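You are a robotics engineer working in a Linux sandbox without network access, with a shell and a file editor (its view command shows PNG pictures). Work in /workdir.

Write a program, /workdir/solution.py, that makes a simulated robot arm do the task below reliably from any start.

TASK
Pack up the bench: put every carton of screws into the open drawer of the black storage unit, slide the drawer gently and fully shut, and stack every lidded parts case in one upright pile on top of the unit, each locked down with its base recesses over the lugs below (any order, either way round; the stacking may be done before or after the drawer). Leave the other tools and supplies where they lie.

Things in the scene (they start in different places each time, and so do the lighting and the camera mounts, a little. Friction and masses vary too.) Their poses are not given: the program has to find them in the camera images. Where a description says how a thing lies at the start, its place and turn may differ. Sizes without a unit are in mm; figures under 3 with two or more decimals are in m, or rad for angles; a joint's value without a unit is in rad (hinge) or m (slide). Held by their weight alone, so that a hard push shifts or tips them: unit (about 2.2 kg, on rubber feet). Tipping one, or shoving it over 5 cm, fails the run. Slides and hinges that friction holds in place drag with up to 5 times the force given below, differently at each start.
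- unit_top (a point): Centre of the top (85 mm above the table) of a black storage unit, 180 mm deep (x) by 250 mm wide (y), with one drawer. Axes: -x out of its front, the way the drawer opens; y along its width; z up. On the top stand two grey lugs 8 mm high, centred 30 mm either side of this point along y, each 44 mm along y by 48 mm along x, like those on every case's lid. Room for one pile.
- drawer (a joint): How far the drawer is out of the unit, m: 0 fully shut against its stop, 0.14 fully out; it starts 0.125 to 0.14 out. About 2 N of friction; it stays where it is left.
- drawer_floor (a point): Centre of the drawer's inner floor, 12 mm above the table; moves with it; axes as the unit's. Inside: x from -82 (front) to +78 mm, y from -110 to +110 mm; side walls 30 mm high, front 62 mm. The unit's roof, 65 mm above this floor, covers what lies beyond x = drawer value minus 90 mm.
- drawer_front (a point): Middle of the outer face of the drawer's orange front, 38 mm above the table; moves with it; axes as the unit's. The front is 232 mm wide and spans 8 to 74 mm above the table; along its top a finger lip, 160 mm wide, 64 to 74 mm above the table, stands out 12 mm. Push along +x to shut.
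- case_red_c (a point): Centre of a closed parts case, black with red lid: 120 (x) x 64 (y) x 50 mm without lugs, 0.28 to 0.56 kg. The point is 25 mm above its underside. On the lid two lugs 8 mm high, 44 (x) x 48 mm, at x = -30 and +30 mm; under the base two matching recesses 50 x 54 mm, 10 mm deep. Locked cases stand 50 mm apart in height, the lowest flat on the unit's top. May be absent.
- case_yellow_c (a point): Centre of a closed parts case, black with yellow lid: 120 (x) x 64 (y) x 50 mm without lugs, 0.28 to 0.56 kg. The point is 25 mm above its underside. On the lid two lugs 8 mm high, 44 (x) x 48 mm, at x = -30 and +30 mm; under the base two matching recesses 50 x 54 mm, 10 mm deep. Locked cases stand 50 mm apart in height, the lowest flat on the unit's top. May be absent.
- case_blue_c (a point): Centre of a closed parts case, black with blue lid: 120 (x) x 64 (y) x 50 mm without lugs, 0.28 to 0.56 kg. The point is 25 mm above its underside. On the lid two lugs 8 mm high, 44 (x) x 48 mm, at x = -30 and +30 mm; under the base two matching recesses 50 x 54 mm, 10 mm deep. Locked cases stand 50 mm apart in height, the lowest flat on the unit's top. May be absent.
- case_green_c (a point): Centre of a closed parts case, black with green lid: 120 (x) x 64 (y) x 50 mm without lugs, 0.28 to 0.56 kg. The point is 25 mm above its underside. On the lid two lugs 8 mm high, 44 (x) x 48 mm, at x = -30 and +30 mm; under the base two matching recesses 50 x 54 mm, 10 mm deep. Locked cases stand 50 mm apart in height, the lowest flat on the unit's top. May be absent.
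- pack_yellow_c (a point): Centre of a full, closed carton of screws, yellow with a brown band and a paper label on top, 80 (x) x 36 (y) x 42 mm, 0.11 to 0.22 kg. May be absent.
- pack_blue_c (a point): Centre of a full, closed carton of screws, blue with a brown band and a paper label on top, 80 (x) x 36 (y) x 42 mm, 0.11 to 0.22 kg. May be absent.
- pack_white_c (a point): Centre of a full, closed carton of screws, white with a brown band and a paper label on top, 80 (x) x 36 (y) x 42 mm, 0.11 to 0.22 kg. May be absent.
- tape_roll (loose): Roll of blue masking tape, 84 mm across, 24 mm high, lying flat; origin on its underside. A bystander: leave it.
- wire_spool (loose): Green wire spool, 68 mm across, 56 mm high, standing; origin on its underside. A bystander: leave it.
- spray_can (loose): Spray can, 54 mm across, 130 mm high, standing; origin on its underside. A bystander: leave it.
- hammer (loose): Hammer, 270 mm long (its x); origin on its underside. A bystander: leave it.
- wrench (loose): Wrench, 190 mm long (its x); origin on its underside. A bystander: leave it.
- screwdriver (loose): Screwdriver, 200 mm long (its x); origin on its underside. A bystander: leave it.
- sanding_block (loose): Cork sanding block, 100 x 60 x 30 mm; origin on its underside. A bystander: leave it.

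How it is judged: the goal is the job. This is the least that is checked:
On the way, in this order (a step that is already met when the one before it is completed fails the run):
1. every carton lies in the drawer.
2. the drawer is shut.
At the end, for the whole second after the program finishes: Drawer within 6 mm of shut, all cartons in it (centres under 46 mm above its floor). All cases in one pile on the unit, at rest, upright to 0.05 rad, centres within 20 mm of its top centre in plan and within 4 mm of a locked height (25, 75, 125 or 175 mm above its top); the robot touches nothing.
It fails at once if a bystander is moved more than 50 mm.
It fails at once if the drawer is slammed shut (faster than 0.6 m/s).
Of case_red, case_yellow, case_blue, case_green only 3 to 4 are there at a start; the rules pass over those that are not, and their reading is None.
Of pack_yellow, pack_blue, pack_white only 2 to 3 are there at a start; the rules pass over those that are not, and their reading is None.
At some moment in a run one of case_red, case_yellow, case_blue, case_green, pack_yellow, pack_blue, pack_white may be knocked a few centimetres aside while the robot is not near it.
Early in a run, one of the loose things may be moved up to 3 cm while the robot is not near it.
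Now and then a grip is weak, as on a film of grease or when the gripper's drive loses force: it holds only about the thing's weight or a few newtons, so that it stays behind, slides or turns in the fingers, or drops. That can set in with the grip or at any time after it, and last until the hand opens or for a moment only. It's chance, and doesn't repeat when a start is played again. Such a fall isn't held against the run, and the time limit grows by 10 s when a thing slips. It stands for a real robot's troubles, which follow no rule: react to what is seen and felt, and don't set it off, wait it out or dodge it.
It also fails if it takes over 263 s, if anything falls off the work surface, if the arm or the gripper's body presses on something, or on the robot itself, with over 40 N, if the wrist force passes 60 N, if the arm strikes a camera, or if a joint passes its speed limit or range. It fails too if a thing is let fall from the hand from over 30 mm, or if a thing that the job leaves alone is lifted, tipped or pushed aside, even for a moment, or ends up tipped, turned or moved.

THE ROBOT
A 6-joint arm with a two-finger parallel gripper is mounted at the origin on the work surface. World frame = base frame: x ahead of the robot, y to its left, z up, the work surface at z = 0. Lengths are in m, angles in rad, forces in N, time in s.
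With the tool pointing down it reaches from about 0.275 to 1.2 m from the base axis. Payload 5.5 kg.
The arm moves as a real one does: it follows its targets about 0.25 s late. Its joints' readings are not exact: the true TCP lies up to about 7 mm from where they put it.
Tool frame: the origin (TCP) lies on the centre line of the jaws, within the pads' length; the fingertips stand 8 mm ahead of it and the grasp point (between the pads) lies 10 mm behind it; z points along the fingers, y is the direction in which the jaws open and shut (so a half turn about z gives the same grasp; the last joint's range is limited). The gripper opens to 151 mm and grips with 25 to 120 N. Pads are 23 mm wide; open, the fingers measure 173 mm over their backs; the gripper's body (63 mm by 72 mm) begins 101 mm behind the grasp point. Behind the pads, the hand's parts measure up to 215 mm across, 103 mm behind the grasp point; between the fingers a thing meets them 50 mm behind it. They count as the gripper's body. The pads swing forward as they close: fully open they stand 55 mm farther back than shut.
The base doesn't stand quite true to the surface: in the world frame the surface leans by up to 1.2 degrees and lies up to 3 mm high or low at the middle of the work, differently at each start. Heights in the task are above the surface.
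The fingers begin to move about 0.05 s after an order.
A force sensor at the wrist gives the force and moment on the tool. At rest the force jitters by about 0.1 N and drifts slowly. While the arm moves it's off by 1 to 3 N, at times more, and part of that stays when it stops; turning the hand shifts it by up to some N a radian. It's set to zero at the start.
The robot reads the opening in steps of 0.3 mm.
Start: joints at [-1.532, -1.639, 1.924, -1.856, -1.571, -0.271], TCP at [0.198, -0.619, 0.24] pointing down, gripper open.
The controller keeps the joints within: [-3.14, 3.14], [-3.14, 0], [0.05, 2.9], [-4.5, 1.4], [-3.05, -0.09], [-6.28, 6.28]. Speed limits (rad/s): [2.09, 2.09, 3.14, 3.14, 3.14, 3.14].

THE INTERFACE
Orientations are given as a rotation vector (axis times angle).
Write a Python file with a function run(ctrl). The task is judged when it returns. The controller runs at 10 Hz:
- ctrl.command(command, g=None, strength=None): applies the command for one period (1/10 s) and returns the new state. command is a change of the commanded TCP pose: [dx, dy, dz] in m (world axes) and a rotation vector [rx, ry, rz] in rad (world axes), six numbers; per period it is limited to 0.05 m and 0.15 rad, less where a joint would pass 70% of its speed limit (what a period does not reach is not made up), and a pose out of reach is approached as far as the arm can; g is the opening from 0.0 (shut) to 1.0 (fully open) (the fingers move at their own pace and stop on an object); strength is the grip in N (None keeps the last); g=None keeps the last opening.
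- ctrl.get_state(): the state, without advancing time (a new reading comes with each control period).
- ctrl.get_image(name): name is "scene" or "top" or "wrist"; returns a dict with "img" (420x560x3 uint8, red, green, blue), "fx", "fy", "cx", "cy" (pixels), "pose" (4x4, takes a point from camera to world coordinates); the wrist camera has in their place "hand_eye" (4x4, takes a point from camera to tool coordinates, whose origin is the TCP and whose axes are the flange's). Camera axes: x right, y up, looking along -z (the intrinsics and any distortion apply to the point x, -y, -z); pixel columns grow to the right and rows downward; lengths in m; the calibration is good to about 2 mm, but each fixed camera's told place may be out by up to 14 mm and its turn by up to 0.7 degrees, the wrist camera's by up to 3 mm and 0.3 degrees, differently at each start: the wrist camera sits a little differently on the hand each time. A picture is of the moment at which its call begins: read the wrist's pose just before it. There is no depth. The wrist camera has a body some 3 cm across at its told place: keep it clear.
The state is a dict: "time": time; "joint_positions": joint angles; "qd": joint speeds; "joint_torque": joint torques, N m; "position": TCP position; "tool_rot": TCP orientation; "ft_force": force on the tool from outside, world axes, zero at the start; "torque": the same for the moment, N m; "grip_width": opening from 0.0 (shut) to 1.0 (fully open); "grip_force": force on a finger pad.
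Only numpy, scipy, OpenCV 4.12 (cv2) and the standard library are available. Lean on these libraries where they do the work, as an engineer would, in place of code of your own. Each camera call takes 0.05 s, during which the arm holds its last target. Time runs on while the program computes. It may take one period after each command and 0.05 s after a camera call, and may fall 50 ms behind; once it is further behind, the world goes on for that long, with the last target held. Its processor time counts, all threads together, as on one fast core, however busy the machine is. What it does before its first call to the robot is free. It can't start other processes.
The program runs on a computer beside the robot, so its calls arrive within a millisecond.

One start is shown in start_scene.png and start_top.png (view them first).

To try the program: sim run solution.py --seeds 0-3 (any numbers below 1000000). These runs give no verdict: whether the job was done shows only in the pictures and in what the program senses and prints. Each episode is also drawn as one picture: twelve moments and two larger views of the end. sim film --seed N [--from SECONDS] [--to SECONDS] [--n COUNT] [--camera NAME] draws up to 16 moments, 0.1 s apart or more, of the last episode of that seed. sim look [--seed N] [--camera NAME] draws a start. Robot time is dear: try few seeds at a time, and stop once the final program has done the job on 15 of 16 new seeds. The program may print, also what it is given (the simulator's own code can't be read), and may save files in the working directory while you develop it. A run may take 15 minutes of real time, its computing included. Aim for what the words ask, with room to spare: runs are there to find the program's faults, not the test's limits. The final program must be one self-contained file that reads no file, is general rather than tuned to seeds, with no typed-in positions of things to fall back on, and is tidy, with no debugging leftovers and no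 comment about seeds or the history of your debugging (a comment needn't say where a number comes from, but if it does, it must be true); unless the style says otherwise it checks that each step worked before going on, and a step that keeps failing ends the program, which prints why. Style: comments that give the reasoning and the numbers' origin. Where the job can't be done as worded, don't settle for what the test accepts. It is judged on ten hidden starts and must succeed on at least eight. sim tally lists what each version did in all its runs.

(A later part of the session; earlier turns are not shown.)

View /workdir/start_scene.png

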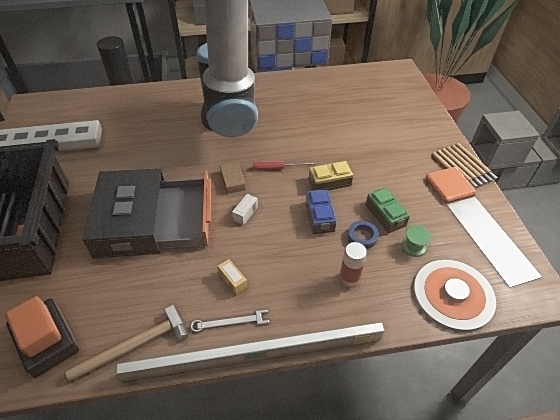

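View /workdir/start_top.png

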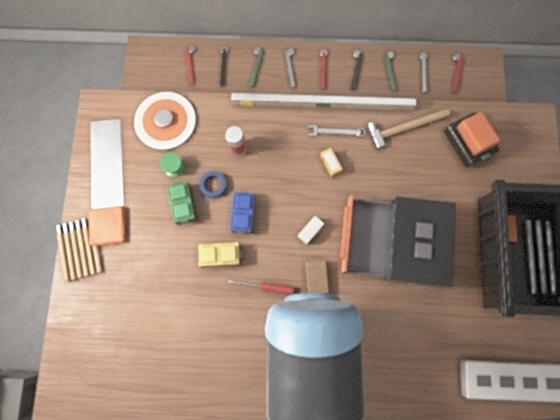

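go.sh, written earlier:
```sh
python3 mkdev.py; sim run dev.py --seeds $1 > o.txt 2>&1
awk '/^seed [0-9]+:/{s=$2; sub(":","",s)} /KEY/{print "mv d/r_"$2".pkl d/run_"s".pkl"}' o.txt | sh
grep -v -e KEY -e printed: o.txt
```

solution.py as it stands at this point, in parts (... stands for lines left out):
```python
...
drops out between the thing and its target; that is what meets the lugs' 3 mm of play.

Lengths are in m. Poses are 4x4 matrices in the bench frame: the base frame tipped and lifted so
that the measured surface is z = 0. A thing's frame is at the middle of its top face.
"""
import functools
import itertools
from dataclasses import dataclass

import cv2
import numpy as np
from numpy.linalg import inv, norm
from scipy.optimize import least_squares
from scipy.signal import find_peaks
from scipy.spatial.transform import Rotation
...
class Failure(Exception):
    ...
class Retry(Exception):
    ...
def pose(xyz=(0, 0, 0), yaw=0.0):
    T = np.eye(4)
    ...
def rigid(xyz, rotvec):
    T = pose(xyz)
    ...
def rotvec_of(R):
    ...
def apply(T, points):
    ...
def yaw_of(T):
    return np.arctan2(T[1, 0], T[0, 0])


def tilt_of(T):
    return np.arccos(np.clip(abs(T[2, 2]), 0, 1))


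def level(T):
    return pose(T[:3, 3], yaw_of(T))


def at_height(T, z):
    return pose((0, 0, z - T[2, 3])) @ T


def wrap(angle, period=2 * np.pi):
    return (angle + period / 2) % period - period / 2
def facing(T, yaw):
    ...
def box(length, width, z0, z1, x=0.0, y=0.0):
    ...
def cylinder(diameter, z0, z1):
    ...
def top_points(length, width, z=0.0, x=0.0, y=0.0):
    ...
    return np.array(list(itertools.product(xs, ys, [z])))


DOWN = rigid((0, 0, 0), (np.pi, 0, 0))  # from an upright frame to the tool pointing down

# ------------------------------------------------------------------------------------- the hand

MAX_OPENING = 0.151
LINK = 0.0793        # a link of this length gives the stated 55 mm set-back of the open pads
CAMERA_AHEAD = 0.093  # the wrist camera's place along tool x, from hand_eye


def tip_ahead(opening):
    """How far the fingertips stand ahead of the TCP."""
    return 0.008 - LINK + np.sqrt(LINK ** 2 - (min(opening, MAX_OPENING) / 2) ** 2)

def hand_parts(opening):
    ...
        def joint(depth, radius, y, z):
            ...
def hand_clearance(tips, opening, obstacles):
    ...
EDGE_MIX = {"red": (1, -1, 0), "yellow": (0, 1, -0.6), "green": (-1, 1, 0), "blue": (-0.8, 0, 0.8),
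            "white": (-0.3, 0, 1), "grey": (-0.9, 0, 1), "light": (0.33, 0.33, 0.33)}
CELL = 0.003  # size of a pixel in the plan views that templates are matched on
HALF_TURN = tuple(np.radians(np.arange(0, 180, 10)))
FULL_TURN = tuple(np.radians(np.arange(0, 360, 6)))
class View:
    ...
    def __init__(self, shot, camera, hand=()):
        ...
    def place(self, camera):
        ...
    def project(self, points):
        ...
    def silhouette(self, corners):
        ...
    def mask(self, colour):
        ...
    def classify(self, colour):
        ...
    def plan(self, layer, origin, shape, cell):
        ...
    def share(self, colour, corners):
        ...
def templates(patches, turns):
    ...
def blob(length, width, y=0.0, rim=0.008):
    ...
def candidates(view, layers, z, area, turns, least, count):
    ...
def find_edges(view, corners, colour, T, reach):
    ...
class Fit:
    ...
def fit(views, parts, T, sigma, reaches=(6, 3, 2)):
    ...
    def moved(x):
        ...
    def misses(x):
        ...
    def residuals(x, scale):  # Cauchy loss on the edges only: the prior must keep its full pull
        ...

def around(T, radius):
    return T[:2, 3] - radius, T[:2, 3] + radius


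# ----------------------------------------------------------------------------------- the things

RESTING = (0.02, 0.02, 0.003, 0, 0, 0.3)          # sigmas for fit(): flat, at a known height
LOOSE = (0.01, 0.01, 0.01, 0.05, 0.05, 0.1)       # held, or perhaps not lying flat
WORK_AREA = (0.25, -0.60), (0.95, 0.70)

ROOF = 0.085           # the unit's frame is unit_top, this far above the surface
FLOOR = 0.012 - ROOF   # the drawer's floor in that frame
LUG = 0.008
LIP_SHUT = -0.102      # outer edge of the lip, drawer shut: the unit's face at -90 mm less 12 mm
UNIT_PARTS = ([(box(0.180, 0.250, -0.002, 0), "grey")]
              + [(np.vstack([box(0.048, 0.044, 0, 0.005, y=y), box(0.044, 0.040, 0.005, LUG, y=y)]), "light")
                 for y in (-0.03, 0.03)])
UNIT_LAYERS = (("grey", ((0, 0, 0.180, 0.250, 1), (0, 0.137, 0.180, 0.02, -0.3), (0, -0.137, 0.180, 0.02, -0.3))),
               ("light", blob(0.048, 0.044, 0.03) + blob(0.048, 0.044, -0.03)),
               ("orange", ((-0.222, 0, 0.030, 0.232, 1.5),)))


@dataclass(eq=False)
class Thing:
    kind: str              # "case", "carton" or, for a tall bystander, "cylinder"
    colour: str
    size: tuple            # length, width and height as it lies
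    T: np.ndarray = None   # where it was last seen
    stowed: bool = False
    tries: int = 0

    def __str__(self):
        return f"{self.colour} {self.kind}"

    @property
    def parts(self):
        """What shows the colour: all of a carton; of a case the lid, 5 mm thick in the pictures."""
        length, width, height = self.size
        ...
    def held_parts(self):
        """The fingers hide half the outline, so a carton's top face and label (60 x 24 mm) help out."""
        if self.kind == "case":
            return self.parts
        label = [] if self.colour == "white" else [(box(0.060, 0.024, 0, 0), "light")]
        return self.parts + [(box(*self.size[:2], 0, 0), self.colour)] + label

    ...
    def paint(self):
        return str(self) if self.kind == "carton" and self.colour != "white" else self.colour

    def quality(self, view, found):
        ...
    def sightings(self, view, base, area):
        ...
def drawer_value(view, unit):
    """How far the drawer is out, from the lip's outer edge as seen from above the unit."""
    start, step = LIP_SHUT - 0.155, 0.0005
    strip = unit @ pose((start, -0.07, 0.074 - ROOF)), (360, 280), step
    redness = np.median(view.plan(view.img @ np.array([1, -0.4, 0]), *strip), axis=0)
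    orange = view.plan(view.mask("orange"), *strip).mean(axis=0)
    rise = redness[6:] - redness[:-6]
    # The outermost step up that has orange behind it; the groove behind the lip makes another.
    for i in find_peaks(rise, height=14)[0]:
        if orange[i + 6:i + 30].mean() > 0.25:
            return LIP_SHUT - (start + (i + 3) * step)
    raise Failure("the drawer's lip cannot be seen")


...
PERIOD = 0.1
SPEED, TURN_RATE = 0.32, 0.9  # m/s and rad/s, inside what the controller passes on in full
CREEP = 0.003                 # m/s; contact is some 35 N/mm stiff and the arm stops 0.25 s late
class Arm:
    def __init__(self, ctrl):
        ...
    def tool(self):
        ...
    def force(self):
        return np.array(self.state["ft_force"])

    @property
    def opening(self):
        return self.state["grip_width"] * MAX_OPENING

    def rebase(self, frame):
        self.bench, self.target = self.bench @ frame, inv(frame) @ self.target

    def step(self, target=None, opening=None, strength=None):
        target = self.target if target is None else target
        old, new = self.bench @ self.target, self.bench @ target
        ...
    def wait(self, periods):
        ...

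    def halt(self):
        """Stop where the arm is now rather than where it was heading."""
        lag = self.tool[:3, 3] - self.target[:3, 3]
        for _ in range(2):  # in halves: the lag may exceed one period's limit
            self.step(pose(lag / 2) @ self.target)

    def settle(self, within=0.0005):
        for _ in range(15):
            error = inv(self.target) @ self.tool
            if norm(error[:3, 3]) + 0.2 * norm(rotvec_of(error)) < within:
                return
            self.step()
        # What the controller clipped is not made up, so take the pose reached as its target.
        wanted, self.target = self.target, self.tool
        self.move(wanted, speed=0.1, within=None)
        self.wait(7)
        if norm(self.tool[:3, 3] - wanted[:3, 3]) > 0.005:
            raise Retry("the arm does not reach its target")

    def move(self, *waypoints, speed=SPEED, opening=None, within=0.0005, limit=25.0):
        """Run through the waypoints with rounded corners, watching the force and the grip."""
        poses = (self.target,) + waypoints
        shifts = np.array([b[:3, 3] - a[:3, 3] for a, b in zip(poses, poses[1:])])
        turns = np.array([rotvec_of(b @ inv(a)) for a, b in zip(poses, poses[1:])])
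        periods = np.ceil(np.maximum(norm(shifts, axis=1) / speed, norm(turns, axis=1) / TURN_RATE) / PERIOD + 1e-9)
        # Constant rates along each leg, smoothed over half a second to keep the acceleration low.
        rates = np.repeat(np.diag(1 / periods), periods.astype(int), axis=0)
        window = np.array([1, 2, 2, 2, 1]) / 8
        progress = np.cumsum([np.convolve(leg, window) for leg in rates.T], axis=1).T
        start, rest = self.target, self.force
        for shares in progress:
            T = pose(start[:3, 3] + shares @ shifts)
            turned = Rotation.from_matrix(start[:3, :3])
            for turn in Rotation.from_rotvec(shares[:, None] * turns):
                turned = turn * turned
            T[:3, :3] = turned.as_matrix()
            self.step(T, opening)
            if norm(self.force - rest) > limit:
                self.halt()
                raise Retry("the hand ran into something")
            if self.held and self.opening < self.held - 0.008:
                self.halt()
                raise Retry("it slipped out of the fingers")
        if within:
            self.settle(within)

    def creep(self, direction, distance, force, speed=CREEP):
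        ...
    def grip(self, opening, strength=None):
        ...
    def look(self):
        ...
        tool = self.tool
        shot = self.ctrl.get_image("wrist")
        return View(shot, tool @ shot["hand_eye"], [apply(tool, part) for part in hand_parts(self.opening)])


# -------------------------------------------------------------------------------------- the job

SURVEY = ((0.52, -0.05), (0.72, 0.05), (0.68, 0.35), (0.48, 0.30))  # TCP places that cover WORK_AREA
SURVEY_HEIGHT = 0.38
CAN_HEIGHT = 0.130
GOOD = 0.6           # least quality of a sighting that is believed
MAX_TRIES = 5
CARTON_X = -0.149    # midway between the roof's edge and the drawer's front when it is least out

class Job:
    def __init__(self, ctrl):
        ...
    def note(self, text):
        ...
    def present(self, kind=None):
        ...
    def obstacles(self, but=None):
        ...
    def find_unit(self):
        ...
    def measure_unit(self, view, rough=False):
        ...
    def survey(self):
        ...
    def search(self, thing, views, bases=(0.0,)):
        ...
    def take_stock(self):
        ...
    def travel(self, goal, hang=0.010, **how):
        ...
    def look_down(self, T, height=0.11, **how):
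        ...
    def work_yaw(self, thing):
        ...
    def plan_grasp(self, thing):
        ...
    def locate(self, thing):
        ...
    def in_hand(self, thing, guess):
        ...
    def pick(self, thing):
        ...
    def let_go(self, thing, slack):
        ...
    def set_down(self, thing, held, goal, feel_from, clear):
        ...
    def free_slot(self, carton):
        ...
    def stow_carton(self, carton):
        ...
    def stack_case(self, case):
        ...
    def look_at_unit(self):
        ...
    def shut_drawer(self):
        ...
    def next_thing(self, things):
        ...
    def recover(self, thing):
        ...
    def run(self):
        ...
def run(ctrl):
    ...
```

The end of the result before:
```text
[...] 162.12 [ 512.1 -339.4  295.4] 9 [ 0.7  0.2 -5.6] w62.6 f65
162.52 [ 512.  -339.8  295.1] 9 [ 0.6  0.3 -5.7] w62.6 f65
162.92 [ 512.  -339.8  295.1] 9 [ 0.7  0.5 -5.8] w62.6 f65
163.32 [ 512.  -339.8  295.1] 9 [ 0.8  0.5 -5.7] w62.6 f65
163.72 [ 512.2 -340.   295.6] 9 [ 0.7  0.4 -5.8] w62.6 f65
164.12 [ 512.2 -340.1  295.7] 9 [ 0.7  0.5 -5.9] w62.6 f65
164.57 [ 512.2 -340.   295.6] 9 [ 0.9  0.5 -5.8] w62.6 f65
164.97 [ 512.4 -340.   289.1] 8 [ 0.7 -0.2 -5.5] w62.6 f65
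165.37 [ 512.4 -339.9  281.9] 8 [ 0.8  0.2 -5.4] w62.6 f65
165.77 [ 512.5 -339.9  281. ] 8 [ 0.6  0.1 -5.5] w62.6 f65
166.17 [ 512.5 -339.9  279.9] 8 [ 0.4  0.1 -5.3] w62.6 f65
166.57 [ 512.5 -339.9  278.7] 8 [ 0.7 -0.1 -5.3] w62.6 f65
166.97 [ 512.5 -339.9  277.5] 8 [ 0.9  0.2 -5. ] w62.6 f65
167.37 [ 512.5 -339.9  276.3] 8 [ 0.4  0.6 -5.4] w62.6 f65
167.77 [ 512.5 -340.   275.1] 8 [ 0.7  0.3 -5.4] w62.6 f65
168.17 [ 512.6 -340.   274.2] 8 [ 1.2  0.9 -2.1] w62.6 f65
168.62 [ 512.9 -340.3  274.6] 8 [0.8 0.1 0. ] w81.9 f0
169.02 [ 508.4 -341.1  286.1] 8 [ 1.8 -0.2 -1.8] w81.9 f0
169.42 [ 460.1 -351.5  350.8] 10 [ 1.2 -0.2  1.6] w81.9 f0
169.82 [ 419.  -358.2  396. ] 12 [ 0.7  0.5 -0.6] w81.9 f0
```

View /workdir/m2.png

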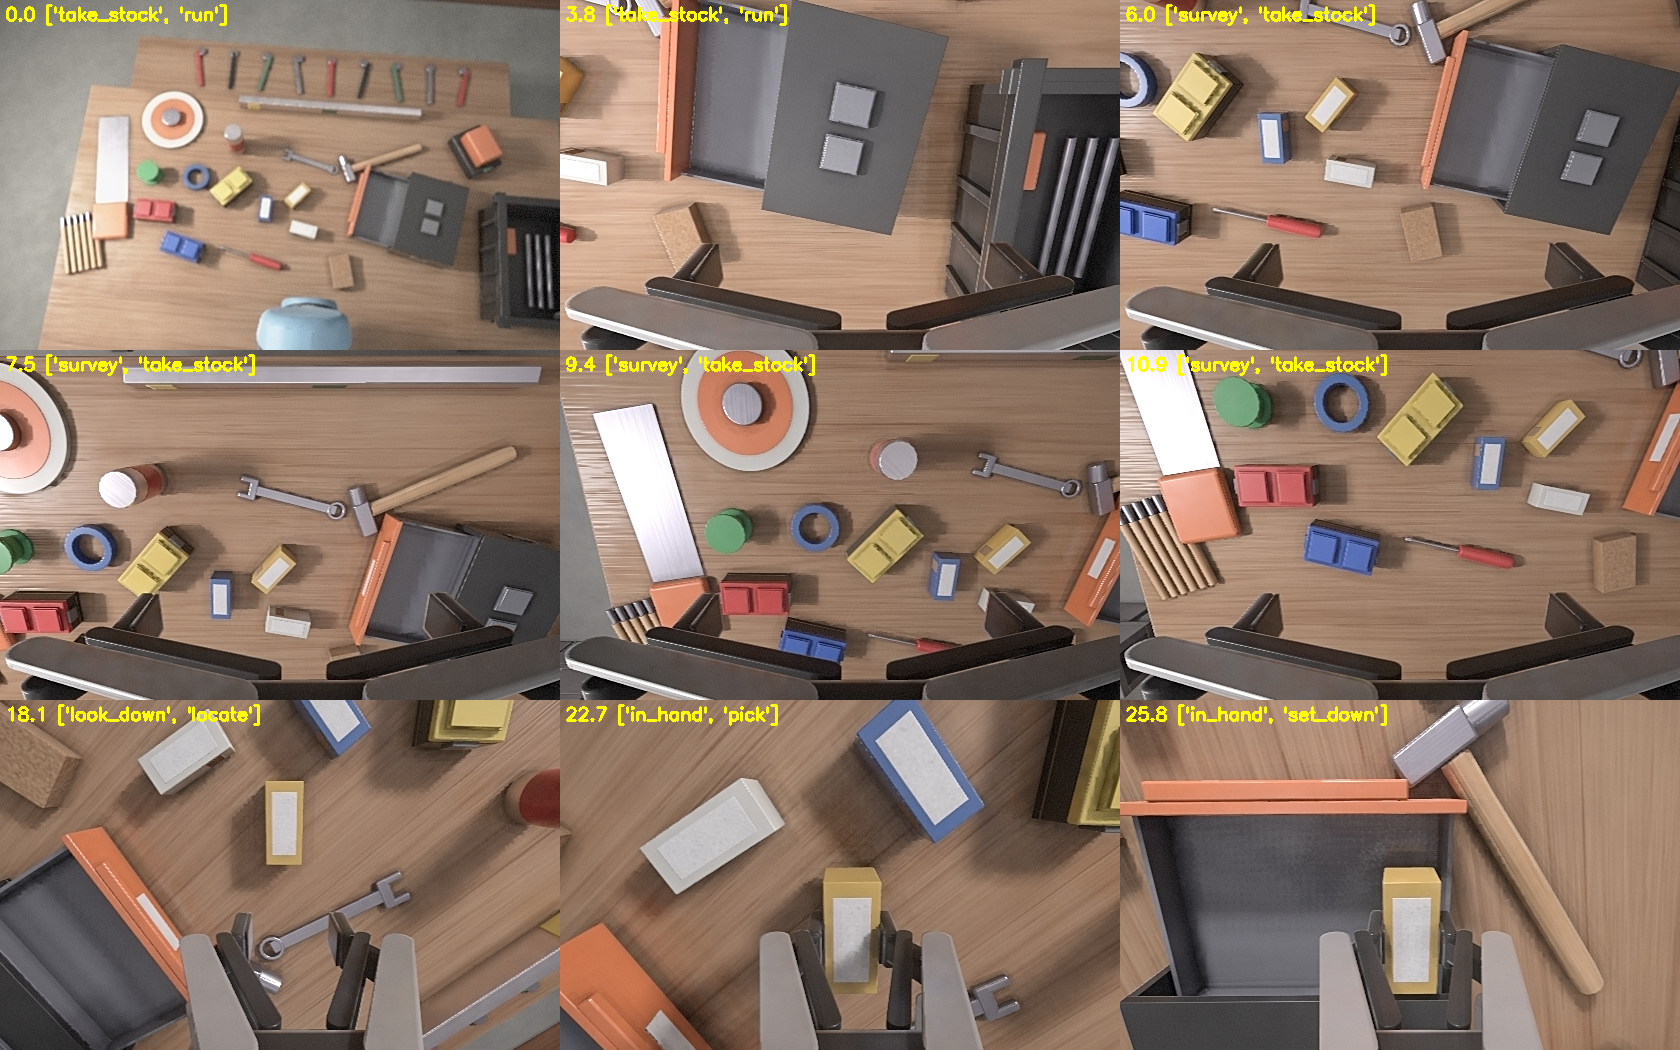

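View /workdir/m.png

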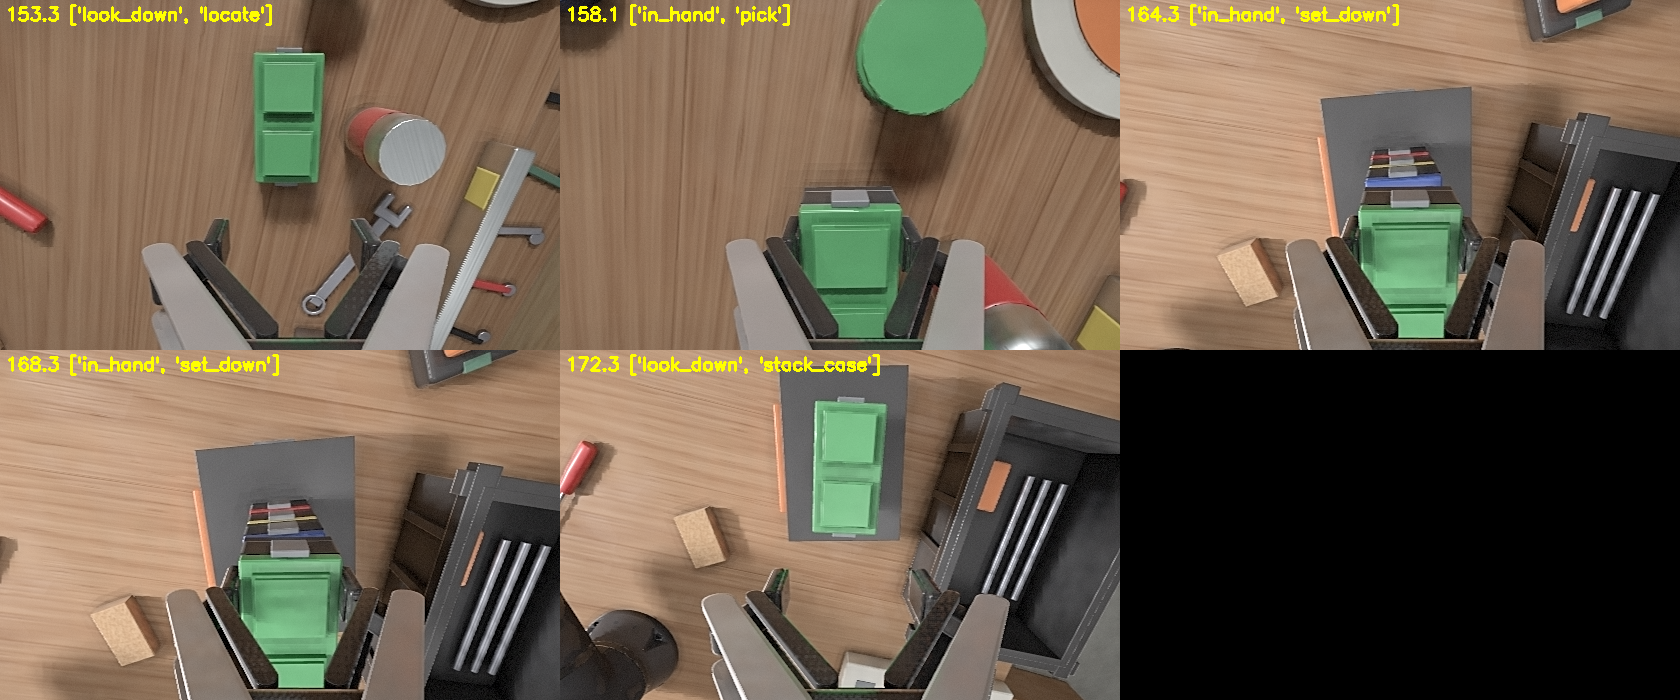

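```bash
cd /workdir; python3 - <<'E'
exec(open('ed.py').read())
cut("RESTING = (","WORK_AREA",'''# Sigmas for fit().
RESTING = (0.02, 0.02, 0.003, 0, 0, 0.3)     # flat, at a known height
FLAT = (0.01, 0.01, 0.01, 0, 0, 0.1)         # flat, height to be measured
LOOSE = (0.01, 0.01, 0.01, 0.1, 0.1, 0.1)    # perhaps leaning
HELD = (0.01, 0.01, 0.01, 0, 0.05, 0)        # the parallel pads fix its roll and yaw
''')
rep("    stowed: bool = False\n","    confirmed: bool = False  # seen from close by\n    stowed: bool = False\n")
rep("from dataclasses import dataclass","from dataclasses import dataclass, replace")
cut("    def settle","    def move",'''    def settle(self, within):
        """Wait until the arm is within `within` of its target or has stopped short of it."""
        for _ in range(20):
            before = self.tool
            if pose_gap(before, self.target) < within:
                return
            self.step()
            if pose_gap(before, self.tool) < 0.0001:
                break
        # A load leaves it 0.6 mm short. More means the controller clipped a step: make that up.
        if pose_gap(self.tool, self.target) > 0.0015:
            wanted, self.target = self.target, self.tool
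            self.move(wanted, speed=0.1, within=None)
            self.wait(7)
            if pose_gap(self.tool, wanted) > 0.005:
                raise Retry("the arm does not reach its target")

''')
rep('''def level(T):''','''def pose_gap(A, B):
    """Distance between two poses, with a turn counted at the hand's length."""
    change = inv(A) @ B
    return norm(change[:3, 3]) + 0.2 * norm(rotvec_of(change))


def level(T):''')
rep("if norm(self.force - rest) > limit:","if norm(self.force - rest) > limit and norm(self.force) > norm(rest):")
rep("if self.held and self.opening < self.held - 0.008:","if self.held and not self.holding:")
rep('''    def rebase(''','''    @property
    def holding(self):
        return bool(self.held) and self.opening > self.held - 0.008

    def rebase(''')
i=s.index("SURVEY = (")
s=s[:i]+'''SURVEY = ((0.52, -0.05), (0.72, 0.05), (0.68, 0.35), (0.48, 0.30))  # TCP places that cover the bench
SURVEY_HEIGHT = 0.38
CAN_HEIGHT = 0.130   # the tallest bystander
FLAT_CLUTTER = 0.035  # the flat bystanders are up to 30 mm high; the rest is the camera's error
GOOD = 0.6           # least quality of a sighting that is believed
MAX_TRIES = 5
STRENGTH = 60        # N, ten times the heaviest case's weight
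CARTON_X = -0.149    # midway between the roof's edge and the drawer's front when it is least out
CARTON_PITCH = 0.062  # leaves 26 mm between cartons and 30 mm to the walls for the 11 mm fingers


class Job:
    def __init__(self, ctrl):
        self.ctrl, self.arm = ctrl, Arm(ctrl)
        self.things = ([Thing("case", c, CASE) for c in ("red", "yellow", "green", "blue")]
                       + [Thing("carton", c, CARTON) for c in ("yellow", "blue", "white")])
        self.bystanders = [Thing("cylinder", "grey", (0.054, 0.054, CAN_HEIGHT)),  # spray can
                           Thing("cylinder", "green", (0.068, 0.068, 0.056))]      # wire spool
        self.unit = None
        self.drawer = None     # how far it is out
        self.pile = []
        self.grasp = None      # the tool's pose when it last took hold
        self.jaw_offset = 0.0  # where along tool y the camera sees the middle of the jaws

    def note(self, text):
        print(f"{self.arm.state['time']:5.1f} s  {text}")

    def present(self, kind=None):
        return [t for t in self.things if t.T is not None and kind in (None, t.kind)]

    # ---- what is where

    def obstacles(self, but=None):
        """Points on the tops of everything taller than the flat bystanders."""
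        front = -0.086 - self.drawer
        unit = [top_points(0.180, 0.250), top_points(0.048, 0.104, LUG),
                top_points(0.008, 0.232, LIP_TOP, front), top_points(0.012, 0.160, LIP_TOP, front - 0.010)]
        unit += [top_points(self.drawer, 0.003, FLOOR + 0.030, -0.090 - self.drawer / 2, y) for y in (-0.1115, 0.1115)]
        points = [apply(self.unit, np.vstack(unit))]
        points += [apply(t.T, top_points(*t.size[:2], LUG * (t.kind == "case"))) for t in self.present() if t is not but]
        points += [apply(t.T, t.parts[0][0]) for t in self.bystanders if t.T is not None]
        return np.vstack(points)

    def find_unit(self):
        """Roughly, in the top camera; good enough to aim the wrist camera at it."""
        shot = self.ctrl.get_image("top")
        for T in candidates(View(shot, shot["pose"]), UNIT_LAYERS, ROOF, WORK_AREA, FULL_TURN, 1.0, 1):
            return T
        raise Failure("the storage unit cannot be seen")

    def measure_unit(self, view):
        """Update the unit's pose and the drawer's value from a view above the unit."""
        parts = UNIT_PARTS[:1] if self.pile else UNIT_PARTS
        found = fit([view], parts, self.unit, FLAT, (8, 4, 2, 2))
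        if found.support < 0.4:
            raise Failure("the unit's outline cannot be measured")
        self.unit = found.T
        self.drawer = max(drawer_value(view, self.unit), 0)

    def look_at_unit(self):
        """Measured with the hand turned as for stacking, so that the camera's error drops out."""
        top = self.pile[-1].T[2, 3] if self.pile else ROOF
        T = at_height(facing(self.unit @ pose(yaw=np.pi / 2), 0), top) @ pose((0.02, 0, 0))
        self.measure_unit(self.look_down(T, 0.14, opening=MAX_OPENING))

    def survey(self):
        views = []
        for x, y in SURVEY:
            self.travel(pose((x, y, SURVEY_HEIGHT)) @ DOWN, opening=MAX_OPENING, within=0.002)
            views.append(self.arm.look())
        return views

    def vacant(self, thing, T):
        """False if T is where another thing lies, whose lid or label can pass for this one."""
        return all(norm(T[:3, 3] - other.T[:3, 3]) > 0.03 for other in self.present() if other.name != thing.name)

    def search(self, thing, views):
        """The pose of a thing standing on the bench as it should, from survey views, or None."""
        seen = [(q, T) for view in views for q, T in thing.sightings(view, 0, WORK_AREA)
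                if q > GOOD and self.vacant(thing, T)]
        if not seen:
            return None
        # Each view that sees it in the same place adds weight.
        votes = [sum(q ** 2 for q, other in seen if norm(T[:2, 3] - other[:2, 3]) < 0.012) + q for q, T in seen]
        return fit(views, thing.parts, seen[np.argmax(votes)][1], FLAT, (3, 2, 2)).T

    def take_stock(self):
        """Find everything and make the measured surface the frame of all later poses."""
        self.unit = self.find_unit()
        above = pose((*self.unit[:2, 3], 0.32)) @ DOWN
        self.arm.move(at_height(self.arm.target, 0.32), above)
        views = [self.arm.look()]
        self.unit = next(candidates(views[0], UNIT_LAYERS, ROOF, around(self.unit, 0.3), FULL_TURN, 1.0, 1), self.unit)
        self.measure_unit(views[0])
        views += self.survey()
        for thing in self.things:
            thing.T = self.search(thing, views)
        feet = np.array([t.T[:3, 3] - (0, 0, t.size[2]) for t in self.present()] + [self.unit[:3, 3] - (0, 0, ROOF)])
        # A plane through their feet; the two extra rows keep a slope that they do not show near zero.
        rows = np.vstack([np.c_[feet[:, :2], np.ones(len(feet))], [[0.08, 0, 0], [0, 0.08, 0]]])
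        heights = np.r_[feet[:, 2], 0, 0]
        a, b, c = least_squares(lambda p: (rows @ p - heights) / 0.001, np.zeros(3), loss="soft_l1").x
        frame = rigid((0, 0, c), (b, -a, 0))
        self.arm.rebase(frame)
        self.unit = level(inv(frame) @ self.unit)
        for thing in self.present():
            thing.T = at_height(level(inv(frame) @ thing.T), thing.size[2])
        for view in views:
            view.place(inv(frame) @ view.camera)
        for bystander in self.bystanders:
            bystander.T = self.search(bystander, views)
        self.note("found " + ", ".join(t.name for t in self.present()))

    def look_for_more(self):
        """Survey again for colours not found so far, which a neighbour may have hidden."""
        absent = [t for t in self.things if t.T is None]
        views = self.survey() if absent else []
        for thing in absent:
            thing.T = self.search(thing, views)
        for kind, least in (("case", 3), ("carton", 2)):
            if len(self.present(kind)) < least:
                self.note(f"fewer {kind}s found than there should be")

    def locate(self, thing):
        """Measure the thing from close above, following it if it has moved. False if it is not there."""
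        for _ in range(3):
            aim = facing(thing.T, self.work_yaw(thing))
            view = self.look_down(aim, opening=thing.size[1] + 0.018)
            if tilt_of(aim) > 0:
                found = fit([view], thing.parts, aim, LOOSE)
                quality, T, sigma = thing.quality(view, found), found.T, LOOSE
            else:
                (quality, T), sigma = self.best_sighting(thing, view), FLAT
            if quality < GOOD:
                return False
            thing.T = fit([view], thing.parts, T, sigma, (2, 2)).T
            if norm(thing.T[:2, 3] - aim[:2, 3]) < 0.02:
                thing.confirmed = True
                self.update_neighbours(thing, view)
                return True
        return False

    def best_sighting(self, thing, view):
        seen = thing.sightings(view, thing.T[2, 3] - thing.size[2], around(thing.T, 0.16))
        return max(((q, T) for q, T in seen if self.vacant(thing, T)), key=lambda s: s[0], default=(0, None))

    def update_neighbours(self, thing, view):
        """They may have been knocked or moved since the survey."""
        for other in self.present() + [t for t in self.bystanders if t.T is not None]:
            if other is not thing and not other.stowed and norm(other.T[:2, 3] - thing.T[:2, 3]) < 0.18:
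                quality, T = self.best_sighting(other, view)
                if quality > 0.7 and 0.008 < norm(T[:2, 3] - other.T[:2, 3]) < 0.08:
                    other.T = at_height(T, other.T[2, 3])

    def find_fallen(self, thing, views):
        """Look for a thing lying any way up on anything; updates it and returns True if found."""
        bases = [0, self.unit[2, 3], self.unit[2, 3] + FLOOR] + [t.T[2, 3] + LUG for t in self.pile[-1:]]
        rough = []
        for size in RESTS[thing.kind]:
            lying = replace(thing, size=size)
            rough += [(q, T, lying) for view in views for base in bases
                      for q, T in lying.sightings(view, base, around(view.camera, 0.35)) if self.vacant(thing, T)]
        best = GOOD, None, None
        for _, T, lying in sorted(rough, key=lambda r: -r[0])[:6]:
            # Flat first; then leaning each way, which has to fit clearly better to be believed.
            trials = [(0, FLAT, (0, 0, 0))] + [(0.15, LOOSE, lean) for lean in LEANS]
            for handicap, sigma, lean in trials:
                found = fit(views, lying.parts, T @ rigid((0, 0, 0), lean), sigma, (10, 6, 3, 2))
                scores = sorted(lying.quality(v, fit([v], lying.parts, found.T, STILL, (2,))) for v in views)
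                if np.mean(scores[-2:]) - handicap > best[0]:
                    best = np.mean(scores[-2:]) - handicap, found.T, lying.size
        if best[1] is not None:
            _, thing.T, thing.size = best
        return best[1] is not None

    def find_again(self, thing):
        """Two views where it was lost, then the whole bench."""
        views = [self.look_down(pose((*thing.T[:2, 3] + shift, 0.05)), 0.25, opening=MAX_OPENING, within=0.001)
                 for shift in ((0.06, -0.05), (0.06, 0.05))]
        if self.find_fallen(thing, views) or self.find_fallen(thing, self.survey()):
            self.note(f"refound {thing.size} {np.round(thing.T[:3,3]*1e3)} tilt {np.degrees(tilt_of(thing.T)):.0f}")
            return
        if thing.confirmed:
            raise Failure(f"the {thing.name} cannot be found lying in a way it can be picked up")
        self.note(f"what looked like a {thing.name} is none")
        thing.T = None

    # ---- getting about

    def travel(self, goal, hang=0.010, **how):
        """Go up, across and down, with all that hangs `hang` below the TCP clear of the way."""
        here = self.arm.target
        a, b = here[:2, 3], goal[:2, 3]
        z = CAN_HEIGHT + 0.02
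        if self.pile:
            along = np.clip((self.unit[:2, 3] - a) @ (b - a) / max((b - a) @ (b - a), 1e-9), 0, 1)
            if norm(a + along * (b - a) - self.unit[:2, 3]) < 0.20:  # the pile's and the hand's half sizes
                z = max(z, self.pile[-1].T[2, 3] + LUG + 0.02)
        z += hang
        route = [at_height(T, z + 0.015) for T in (here, goal) if T[2, 3] < z]  # 15 mm for the rounded corner
        self.arm.move(*route, goal, **how)

    def look_down(self, T, height=0.11, **how):
        """A view from right above T, which hides its side faces and keeps the fingers out of the way."""
        goal = level(T) @ pose((0.03 - CAMERA_AHEAD, 0, height)) @ DOWN
        self.travel(at_height(goal, max(goal[2, 3], CAN_HEIGHT + 0.035)), **how)
        return self.arm.look()

    def work_yaw(self, thing):
        """The hand's turn for setting a thing down: along the lugs, or camera away from the pile."""
        yaw = yaw_of(self.unit)
        return yaw + np.pi if thing.kind == "carton" else wrap(yaw + np.pi / 2, np.pi)

    # ---- picking

    def plan_grasp(self, thing):
        """(clearance, pose of the fingertips, opening) of the best grasp across the thing's width."""
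        T = squared(facing(thing.T, self.work_yaw(thing)))
        obstacles = self.obstacles(but=thing)
        obstacles = obstacles[norm(obstacles[:, :2] - T[:2, 3], axis=1) < 0.16]
        options = []
        shifts = np.linspace(-0.3, 0.3, 7) * thing.size[0]
        for shift, slack, depth in itertools.product(shifts, (0.018, 0.011), (0.020, 0.014)):
            tips, opening = T @ pose((shift, 0, -depth)), thing.size[1] + slack
            gap = hand_clearance(tips, opening, obstacles)
            # 8 mm of room is plenty; beyond that prefer a central, wide and deep grasp.
            merit = min(gap, 0.008) - 0.12 * abs(shift) + 0.5 * slack + 0.4 * depth
            options.append((merit, gap, tips, opening))
        return max(options, key=lambda option: option[0])[1:]

    def in_hand(self, thing, guess):
        """The held thing's pose in the tool frame, measured; it may have slid down since the guess."""
        view, tool = self.arm.look(), self.arm.tool
        best = None
        for slid, reaches in ((0, (2, 2)), (0, (8, 4, 2, 2)), (0.007, (5, 3, 2)), (0.014, (5, 3, 2))):
            found = fit([view], thing.held_parts, pose((0, 0, -slid)) @ tool @ guess, HELD, reaches)
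            if best is None or found.support > best.support + 0.03:
                best = found
        d=inv(tool@guess)@best.T
        if norm(d[:3,3])>.003 or norm(rotvec_of(d))>.03 or best.support<.6: self.note(f"   hand {best.support:.2f} {np.round(d[:3,3]*1e3,1)} {np.round(np.degrees(rotvec_of(d)),1)}")
        if best.support < 0.45:
            raise Retry("it is not where it should be in the hand")
        return inv(tool) @ best.T

    def pick(self, thing):
        """Grasp and lift the located thing; returns its pose in the tool frame."""
        arm, width = self.arm, thing.size[1]
        gap, tips, opening = self.plan_grasp(thing)
        if gap < -0.001:
            raise Retry("there is no room for the fingers")
        grasp = tips @ pose((0, 0, tip_ahead(width))) @ DOWN @ pose((0, -self.jaw_offset, 0))
        # Low down the fingers could land on a flat bystander, so they feel their way from there.
        feel = max(FLAT_CLUTTER - tips[2, 3] - tip_ahead(width) + tip_ahead(opening), 0)
        arm.move(at_height(grasp @ pose((0, 0, -0.04)), arm.target[2, 3]), opening=opening, speed=0.2, within=0.004)
        arm.move(grasp @ pose((0, 0, -0.04)), speed=0.2, within=None)
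        arm.move(grasp @ pose((0, 0, -feel)), speed=0.06, within=0.001, limit=8)
        if feel and arm.creep(grasp[:3, 2], feel, 3.0, speed=0.004):
            arm.move(arm.target @ pose((0, 0, -0.003)), within=0.001)
        self.grasp = arm.target
        arm.grip(0, STRENGTH)
        if abs(arm.opening - width) > 0.006:
            raise Retry(f"the fingers closed to {arm.opening * 1000:.0f} mm")
        arm.held = width
        x, _, z = (inv(self.grasp) @ thing.T)[:3, 3]
        guess = pose((x, self.jaw_offset, z)) @ DOWN
        # Closing swings the pads forward and presses the thing down with 10 to 20 N.
        arm.move(pose((0, 0, 0.015)) @ self.grasp, speed=0.08, within=0.002, limit=40)
        held = self.in_hand(thing, guess)
        if held[2, 3] - guess[2, 3] > 0.006 or arm.state["grip_force"] < STRENGTH / 3:
            raise Retry("the grip does not hold it")
        self.jaw_offset = held[1, 3]
        return held

    def let_go(self, slack):
        width, self.arm.held = self.arm.held, None
        self.arm.grip(min(width + slack, MAX_OPENING))

    def empty_hand(self, thing):
        """After a mishap: what is still held is set down where it came from, never dropped."""
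        arm = self.arm
        try:
            if arm.holding:
                if norm(arm.target[:3, 3] - self.grasp[:3, 3]) > 0.025:
                    self.travel(pose((0, 0, 0.025)) @ self.grasp, hang=thing.size[2] + 0.02)
                arm.creep((0, 0, -1), arm.target[2, 3] - self.grasp[2, 3], 6.0, speed=0.004)
                self.let_go(0.012)
                return
        except Retry as why:
            if arm.holding:
                raise Failure(f"the {thing.name} cannot be put back: {why}") from None
        if arm.held:  # it fell: the place to look is below the hand
            thing.T = pose((*arm.tool[:2, 3], thing.size[2]))
            self.let_go(0)
            self.find_again(thing)
        elif arm.state["grip_force"] > 1:
            arm.grip(min(arm.opening + 0.012, MAX_OPENING))

    # ---- placing

    def set_down(self, thing, held, goal, hover, feel):
        """Carry the thing to `hover` above goal, look at it again, and feel the last `feel` down."""
        arm = self.arm
        self.travel(pose((0, 0, hover)) @ goal @ inv(held), hang=held[2, 3] + thing.size[2])
        held = self.in_hand(thing, held)
        arm.move(*(pose((0, 0, z)) @ goal @ inv(held) for z in (hover, feel)), speed=0.08, within=0.001, limit=10)
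        arm.creep((0, 0, -1), feel + 0.006, 3.0)
        return (arm.tool @ held)[2, 3] - goal[2, 3]

    def free_slot(self, carton):
        """A place on the drawer's floor with room for the carton and the fingers beside it."""
        obstacles = self.obstacles(but=carton)
        usual = [-CARTON_PITCH, CARTON_PITCH, 0]
        for y in usual + list(np.arange(-0.072, 0.0721, 0.004)):
            T = self.unit @ pose((CARTON_X, y, FLOOR + carton.size[2]), np.pi)
            along, across, z = apply(inv(T), obstacles).T
            beside = (abs(along) < carton.size[0] / 2 + 0.004) & (z > 0.005 - carton.size[2])
            if (abs(across[beside]) > carton.size[1] / 2 + 0.017).all():
                return T
        raise Failure("there is no room left in the drawer")

    def in_drawer(self, carton):
        """True if all of it is between the drawer's walls and low enough to pass under the roof."""
        x, y, z = apply(inv(self.unit) @ carton.T, carton.parts[0][0]).T
        return x.min() > -0.090 - self.drawer and x.max() < 0 and abs(y).max() < 0.118 and z.max() < FLOOR + 0.058

    def stow_carton(self, carton):
        if self.in_drawer(carton):
            return
        goal = self.free_slot(carton)
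        left = self.set_down(carton, self.pick(carton), goal, 0.040, 0.007)
        if left > 0.015:
            raise Retry("something is in the way in the drawer")
        self.let_go(0.010)
        view = self.look_down(goal)
        found = fit([view], carton.parts, goal, FLAT, (8, 4, 2))
        carton.T = found.T
        self.note(f"left {left*1e3:.1f} q {carton.quality(view, found):.2f} off {np.round((inv(goal)@found.T)[:3,3]*1e3,1)}")
        if carton.quality(view, found) < GOOD or not self.in_drawer(carton):
            raise Retry("it does not lie on the drawer's floor")

    def stack_case(self, case):
        below = self.pile[-1].T if self.pile else self.unit @ pose(yaw=np.pi / 2)
        goal = facing(below, self.work_yaw(case)) @ pose((0, 0, case.size[2]))
        if not self.locked(case.T, goal):
            left = self.set_down(case, self.pick(case), goal, 0.025, LUG + 0.003)
            self.let_go(0.018)
            view = self.look_down(goal)
            found = fit([view], case.parts, goal, FLAT, (8, 4, 2))
            case.T = found.T
            self.note(f"left {left*1e3:.1f} q {case.quality(view, found):.2f} off {np.round((inv(goal)@found.T)[:3,3]*1e3,1)} yaw {np.degrees(yaw_of(inv(goal)@found.T)):.1f}")
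            if case.quality(view, found) < GOOD or not self.locked(case.T, goal):
                raise Retry("it is not locked down")
        case.T = at_height(level(case.T), goal[2, 3])
        self.pile.append(case)

    @staticmethod
    def locked(T, goal):
        """Within the recesses' play of the goal and less than half a lug above it."""
        off = (inv(goal) @ T)[:3, 3]
        return norm(off[:2]) < 0.006 and -0.008 < off[2] < LUG / 2 and tilt_of(T) < 0.05

    # ---- the drawer

    def plan_push(self):
        """(clearance, pose of the fingertips) for starting the push, 20 mm before the lip."""
        obstacles = self.obstacles()
        starts = [self.unit @ pose((LIP_SHUT - PAD_HALF - self.drawer - 0.020, y, LIP_TOP - 0.014), np.pi)
                  for y in (0, -0.03, 0.03, -0.06, 0.06)]
        return max(((min(hand_clearance(T, 0, obstacles), 0.008), T) for T in starts), key=lambda option: option[0])

    def push_drawer(self):
        """Push the lip with the edge of the shut pads, feeling for the stop over the last 8 mm."""
        arm, inward = self.arm, self.unit[:3, 0]
        gap, tips = self.plan_push()
        if gap < 0.002:
            raise Failure("there is no room in front of the drawer")
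        start = tips @ pose((0, 0, tip_ahead(0))) @ DOWN
        self.travel(at_height(start, CAN_HEIGHT + 0.04), opening=0, within=0.003)
        try:
            arm.move(start, speed=0.12, within=0.001, limit=8)
            # It drags with up to 10 N, and as much again along the lip; more is a jam.
            arm.move(pose(inward * (self.drawer + 0.020 - 0.008)) @ start, speed=0.04, within=None, limit=22)
            arm.wait(4)
            arm.creep(inward, 0.018, 4.0, speed=0.004)
        except Retry as why:
            self.note(f"drawer: {why}")
        self.note(f"pushed to {(inv(self.unit)@arm.tool)[0,3]*1e3:.1f} {np.round(arm.force,1)}")
        arm.move(pose(-inward * 0.012) @ arm.target, speed=0.08, within=0.005)

    def shut_drawer(self):
        self.look_at_unit()
        for _ in range(3):
            self.push_drawer()
            self.look_at_unit()
            self.note(f"drawer {self.drawer*1e3:.1f} unit {np.round(self.unit[:3,3]*1e3,1)}")
            if self.drawer < 0.0025:
                return
        raise Failure(f"the drawer stays {self.drawer * 1000:.0f} mm open")

    # ---- the whole

    def put_away(self, thing):
        """One try at one thing."""
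        thing.tries += 1
        if thing.tries > MAX_TRIES:
            raise Failure(f"the {thing.name} could not be put away in {MAX_TRIES} tries")
        try:
            if thing.kind == "case" and not self.pile and self.drawer > 0.1:
                self.look_at_unit()
            if not self.locate(thing):
                self.find_again(thing)
                return
            (self.stow_carton if thing.kind == "carton" else self.stack_case)(thing)
            thing.stowed = True
            self.note(f"{thing.name} put away")
        except Retry as why:
            self.note(f"{thing.name}: {why}")
            self.empty_hand(thing)

    def clear_bench(self, kind):
        """Put away all things of a kind, the freest first, and any case that hems a carton in."""
        while any(not t.stowed for t in self.present(kind)):
            left = [t for t in self.present() if not t.stowed]
            room = {t: self.plan_grasp(t)[0] for t in left}
            self.put_away(min(left, key=lambda t: (room[t] < 0.002, t.kind != kind, -room[t])))

    def run(self):
        self.take_stock()
        self.clear_bench("carton")
        self.look_for_more()
        self.clear_bench("carton")
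        if self.plan_push()[0] < 0.004:
            self.clear_bench("case")
        self.shut_drawer()
        self.clear_bench("case")


def run(ctrl):
    job = Job(ctrl)
    try:
        job.run()
        job.note("done")
    except (Failure, Retry) as why:
        job.note(f"stopped: {why}")
'''
rep('''    def __str__(self):
        return f"{self.colour} {self.kind}"''','''    @property
    def name(self):
        return f"{self.colour} {self.kind}"''')
rep("return str(self) if","return self.name if")
rep("WORK_AREA = ","STILL = (1e-6, 0, 0, 0, 0, 0)                # only scored\nLEANS = ((0.3, 0, 0), (-0.3, 0, 0), (0, 0.3, 0), (0, -0.3, 0))\nWORK_AREA = ")
rep("ROOF = 0.085 ",'''CASE, CARTON = (0.120, 0.064, 0.050), (0.080, 0.036, 0.042)
RESTS = {"case": [CASE], "carton": [CARTON, (0.080, 0.042, 0.036)]}

ROOF = 0.085 ''')
rep("LUG = 0.008\n","LUG = 0.008\nLIP_TOP = 0.074 - ROOF\n")
rep("(start, -0.07, 0.074 - ROOF)","(start, -0.07, LIP_TOP)")
rep("MAX_OPENING = 0.151\n","MAX_OPENING = 0.151\nPAD_HALF = 0.0115\n")
rep('''def at_height''','''def squared(T):
    """T without its roll, as the closing pads will leave it."""
    return level(T) @ rigid((0, 0, 0), (0, -np.arcsin(T[2, 0]), 0))


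def at_height''')
rep('''        if self.kind == "case":
            return self.parts
        label = [] if self.colour == "white" else''','''        if self.kind == "case":
            return self.parts
        label = [] if self.colour == "white" or self.size != CARTON else''')
rep("if tilt_of(aim) > 0:","if tilt_of(aim) > 0.03:")
save()
E
time sh go.sh 3,4,9,10,11,12 || true
```

```text
seed 3: ran (162.21 s, 5.31 s of it while the program computed)
  peaks (forces smoothed over 0.04 s; joint_speed as a share of its limit): {'wrist_N': 26.21, 'joint_speed': 0.46}
     11.1 s  found red case, yellow case, green case, blue case, blue carton, white carton
     31.6 s  left 3.5 q 0.96 off [0.2 0.6 4.2]
     31.6 s  white carton put away
     49.4 s  left 2.2 q 0.98 off [1.8 0.8 1.4]
     49.4 s  blue carton put away
     72.5 s  pushed to -111.7 [-8.6 17.3 18.7]
     76.3 s  drawer 0.0 unit [ 503.  -368.    89.5]
     94.9 s  left -2.2 q 1.00 off [-0.1  0.7 -1.6] yaw 0.0
     94.9 s  green case put away
    112.8 s  left -0.8 q 0.99 off [-0.4  0.9 -0.4] yaw -0.1
    112.8 s  blue case put away
    132.0 s  left -0.3 q 1.00 off [-0.7  0.9  0.1] yaw 0.0
    132.0 s  red case put away
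    139.9 s     hand 0.97 [  0.7  -0.  -12.9] [0.  0.3 0. ]
    139.9 s  yellow case: the grip does not hold it
    160.9 s  left 0.2 q 1.00 off [-0.6  0.9 -0.3] yaw 0.1
    160.9 s  yellow case put away
    160.9 s  done
seed 4: ran (95.37 s, 5.03 s of it while the program computed)
  peaks (forces smoothed over 0.04 s; joint_speed as a share of its limit): {'wrist_N': 13.39, 'joint_speed': 0.44}
     11.1 s  found red case, yellow case, blue case, yellow carton, blue carton, white carton
     34.1 s  left 1.4 q 1.00 off [0.2 0.3 2. ]
     34.1 s  yellow carton put away
     51.7 s  left 1.0 q 1.00 off [0.3 0.5 2. ]
     51.7 s  white carton put away
     61.5 s     hand 0.81 [  0.8   0.2 -11.9] [ 0.  -0.7 -0. ]
     61.5 s  blue carton: the grip does not hold it
     83.2 s  left 2.2 q 1.00 off [0.1 0.6 2.3]
     83.2 s  blue carton put away
     94.0 s  stopped: the unit's outline cannot be measured
seed 9: ran (134.95 s, 5.55 s of it while the program computed)
  peaks (forces smoothed over 0.04 s; joint_speed as a share of its limit): {'wrist_N': 15.53, 'joint_speed': 0.36}
     11.2 s  found red case, yellow case, blue case, yellow carton, blue carton
     32.1 s  left 3.0 q 1.00 off [0.9 0.1 3.7]
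     32.1 s  blue carton put away
     49.6 s  left 0.6 q 1.00 off [ 0.8 -0.2  1.6]
     49.6 s  yellow carton put away
     72.6 s  pushed to -113.7 [-5.2 10.6  8.5]
     76.4 s  drawer 0.0 unit [ 632.  -332.5   87.1]
     95.3 s  left 0.1 q 1.00 off [0.2 0.  0.7] yaw 0.1
     95.3 s  red case put away
    113.4 s  left 1.0 q 1.00 off [-0.4  0.2  0.6] yaw 0.1
    113.4 s  yellow case put away
    133.6 s  left -0.2 q 1.00 off [ 0.8  0.3 -0.5] yaw -0.2
    133.6 s  blue case put away
    133.6 s  done
seed 10: ran (148.07 s, 5.72 s of it while the program computed)
  peaks (forces smoothed over 0.04 s; joint_speed as a share of its limit): {'wrist_N': 16.59, 'joint_speed': 0.39}
     11.2 s  found yellow case, green case, blue case, yellow carton, blue carton
     25.3 s     hand 0.85 [-0.2  3.6 -1.6] [ 0.   0.3 -0. ]
     34.3 s  left -0.5 q 1.00 off [1.7 0.7 1.2]
     34.3 s  yellow carton put away
     51.6 s  left -0.2 q 1.00 off [1.  0.8 0.9]
     51.6 s  blue carton put away
     75.3 s  pushed to -109.8 [ 2.5 14.6  8. ]
     79.1 s  drawer 0.0 unit [ 535.9 -383.2   86.8]
     86.1 s     hand 0.80 [  1.1   0.1 -12.4] [-0. -0. -0.]
     86.1 s  yellow case: the grip does not hold it
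    106.7 s  left 0.3 q 1.00 off [-0.1  0.6  0.1] yaw 0.1
    106.7 s  yellow case put away
    117.9 s     hand 0.95 [-1.1 -0.9 -3. ] [0.  1.6 0. ]
    125.7 s  left -2.9 q 1.00 off [ 1.2  1.6 -0.7] yaw -0.1
    125.7 s  blue case put away
    146.7 s  left -2.0 q 1.00 off [ 0.2  0.7 -1.9] yaw 0.0
    146.7 s  green case put away
    146.7 s  done
seed 11: ran (134.04 s, 5.69 s of it while the program computed)
  peaks (forces smoothed over 0.04 s; joint_speed as a share of its limit): {'wrist_N': 15.13, 'joint_speed': 0.4}
     11.0 s  found yellow case, green case, blue case, blue carton, white carton
     31.0 s  left 3.1 q 0.99 off [ 0.1 -0.2  4.4]
     31.0 s  white carton put away
     45.2 s     hand 0.75 [-3.1 -0.7 -6. ] [-0.   2.5 -0. ]
     52.3 s  left -2.8 q 0.95 off [4.  0.5 2.1]
     52.3 s  blue carton put away
     74.3 s  pushed to -114.4 [ 2.4 11.4  2.6]
     78.1 s  drawer 0.0 unit [ 577.7 -237.8   87.7]
     96.6 s  left -1.0 q 1.00 off [-0.4 -0.2 -0.4] yaw 0.1
     96.6 s  blue case put away
    114.8 s  left -1.9 q 1.00 off [ 0.4 -0.4 -1.6] yaw -0.2
    114.8 s  green case put away
    132.7 s  left 0.9 q 1.00 off [-0.4 -0.3  0.6] yaw 0.1
    132.7 s  yellow case put away
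    132.7 s  done
seed 12: ran (157.13 s, 5.38 s of it while the program computed)
  peaks (forces smoothed over 0.04 s; joint_speed as a share of its limit): {'wrist_N': 15.56, 'joint_speed': 0.47}
     11.1 s  found yellow case, green case, blue case, yellow carton, blue carton
     24.6 s     hand 0.97 [ -0.3   1.8 -13.7] [-0.   0.4  0. ]
     24.6 s  yellow carton: the grip does not hold it
     45.4 s  left 2.5 q 1.00 off [0.4 0.7 3.2]
     45.4 s  yellow carton put away
     61.7 s  left 4.0 q 1.00 off [0.3 0.6 3.5]
     61.7 s  blue carton put away
     84.6 s  pushed to -111.7 [ 0.3 12.7  9.8]
     88.4 s  drawer 0.5 unit [ 446.9 -345.9   88. ]
    107.0 s  left 1.4 q 1.00 off [-1.4  0.7  1.5] yaw -0.0
    107.0 s  yellow case put away
    126.9 s  left -0.2 q 1.00 off [-0.3  0.4  0.3] yaw -0.0
    126.9 s  blue case put away
    134.5 s     hand 1.00 [ -0.2   0.1 -13.8] [-0.   0.2 -0. ]
    134.5 s  green case: the grip does not hold it
    155.8 s  left -0.4 q 0.98 off [-0.5  0.7  0.2] yaw -0.0
    155.8 s  green case put away
    155.8 s  done
seed 3 drawn, picture: /workdir/pics/film_32_3.png
seed 4 drawn, picture: /workdir/pics/film_32_4.png
seed 9 drawn, picture: /workdir/pics/film_32_9.png
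seed 10 drawn, picture: /workdir/pics/film_32_10.png
seed 11 drawn, picture: /workdir/pics/film_32_11.png
seed 12 drawn, picture: /workdir/pics/film_32_12.png
6 run

real	5m31.863s
user	0m0.043s
sys	0m0.043s
```

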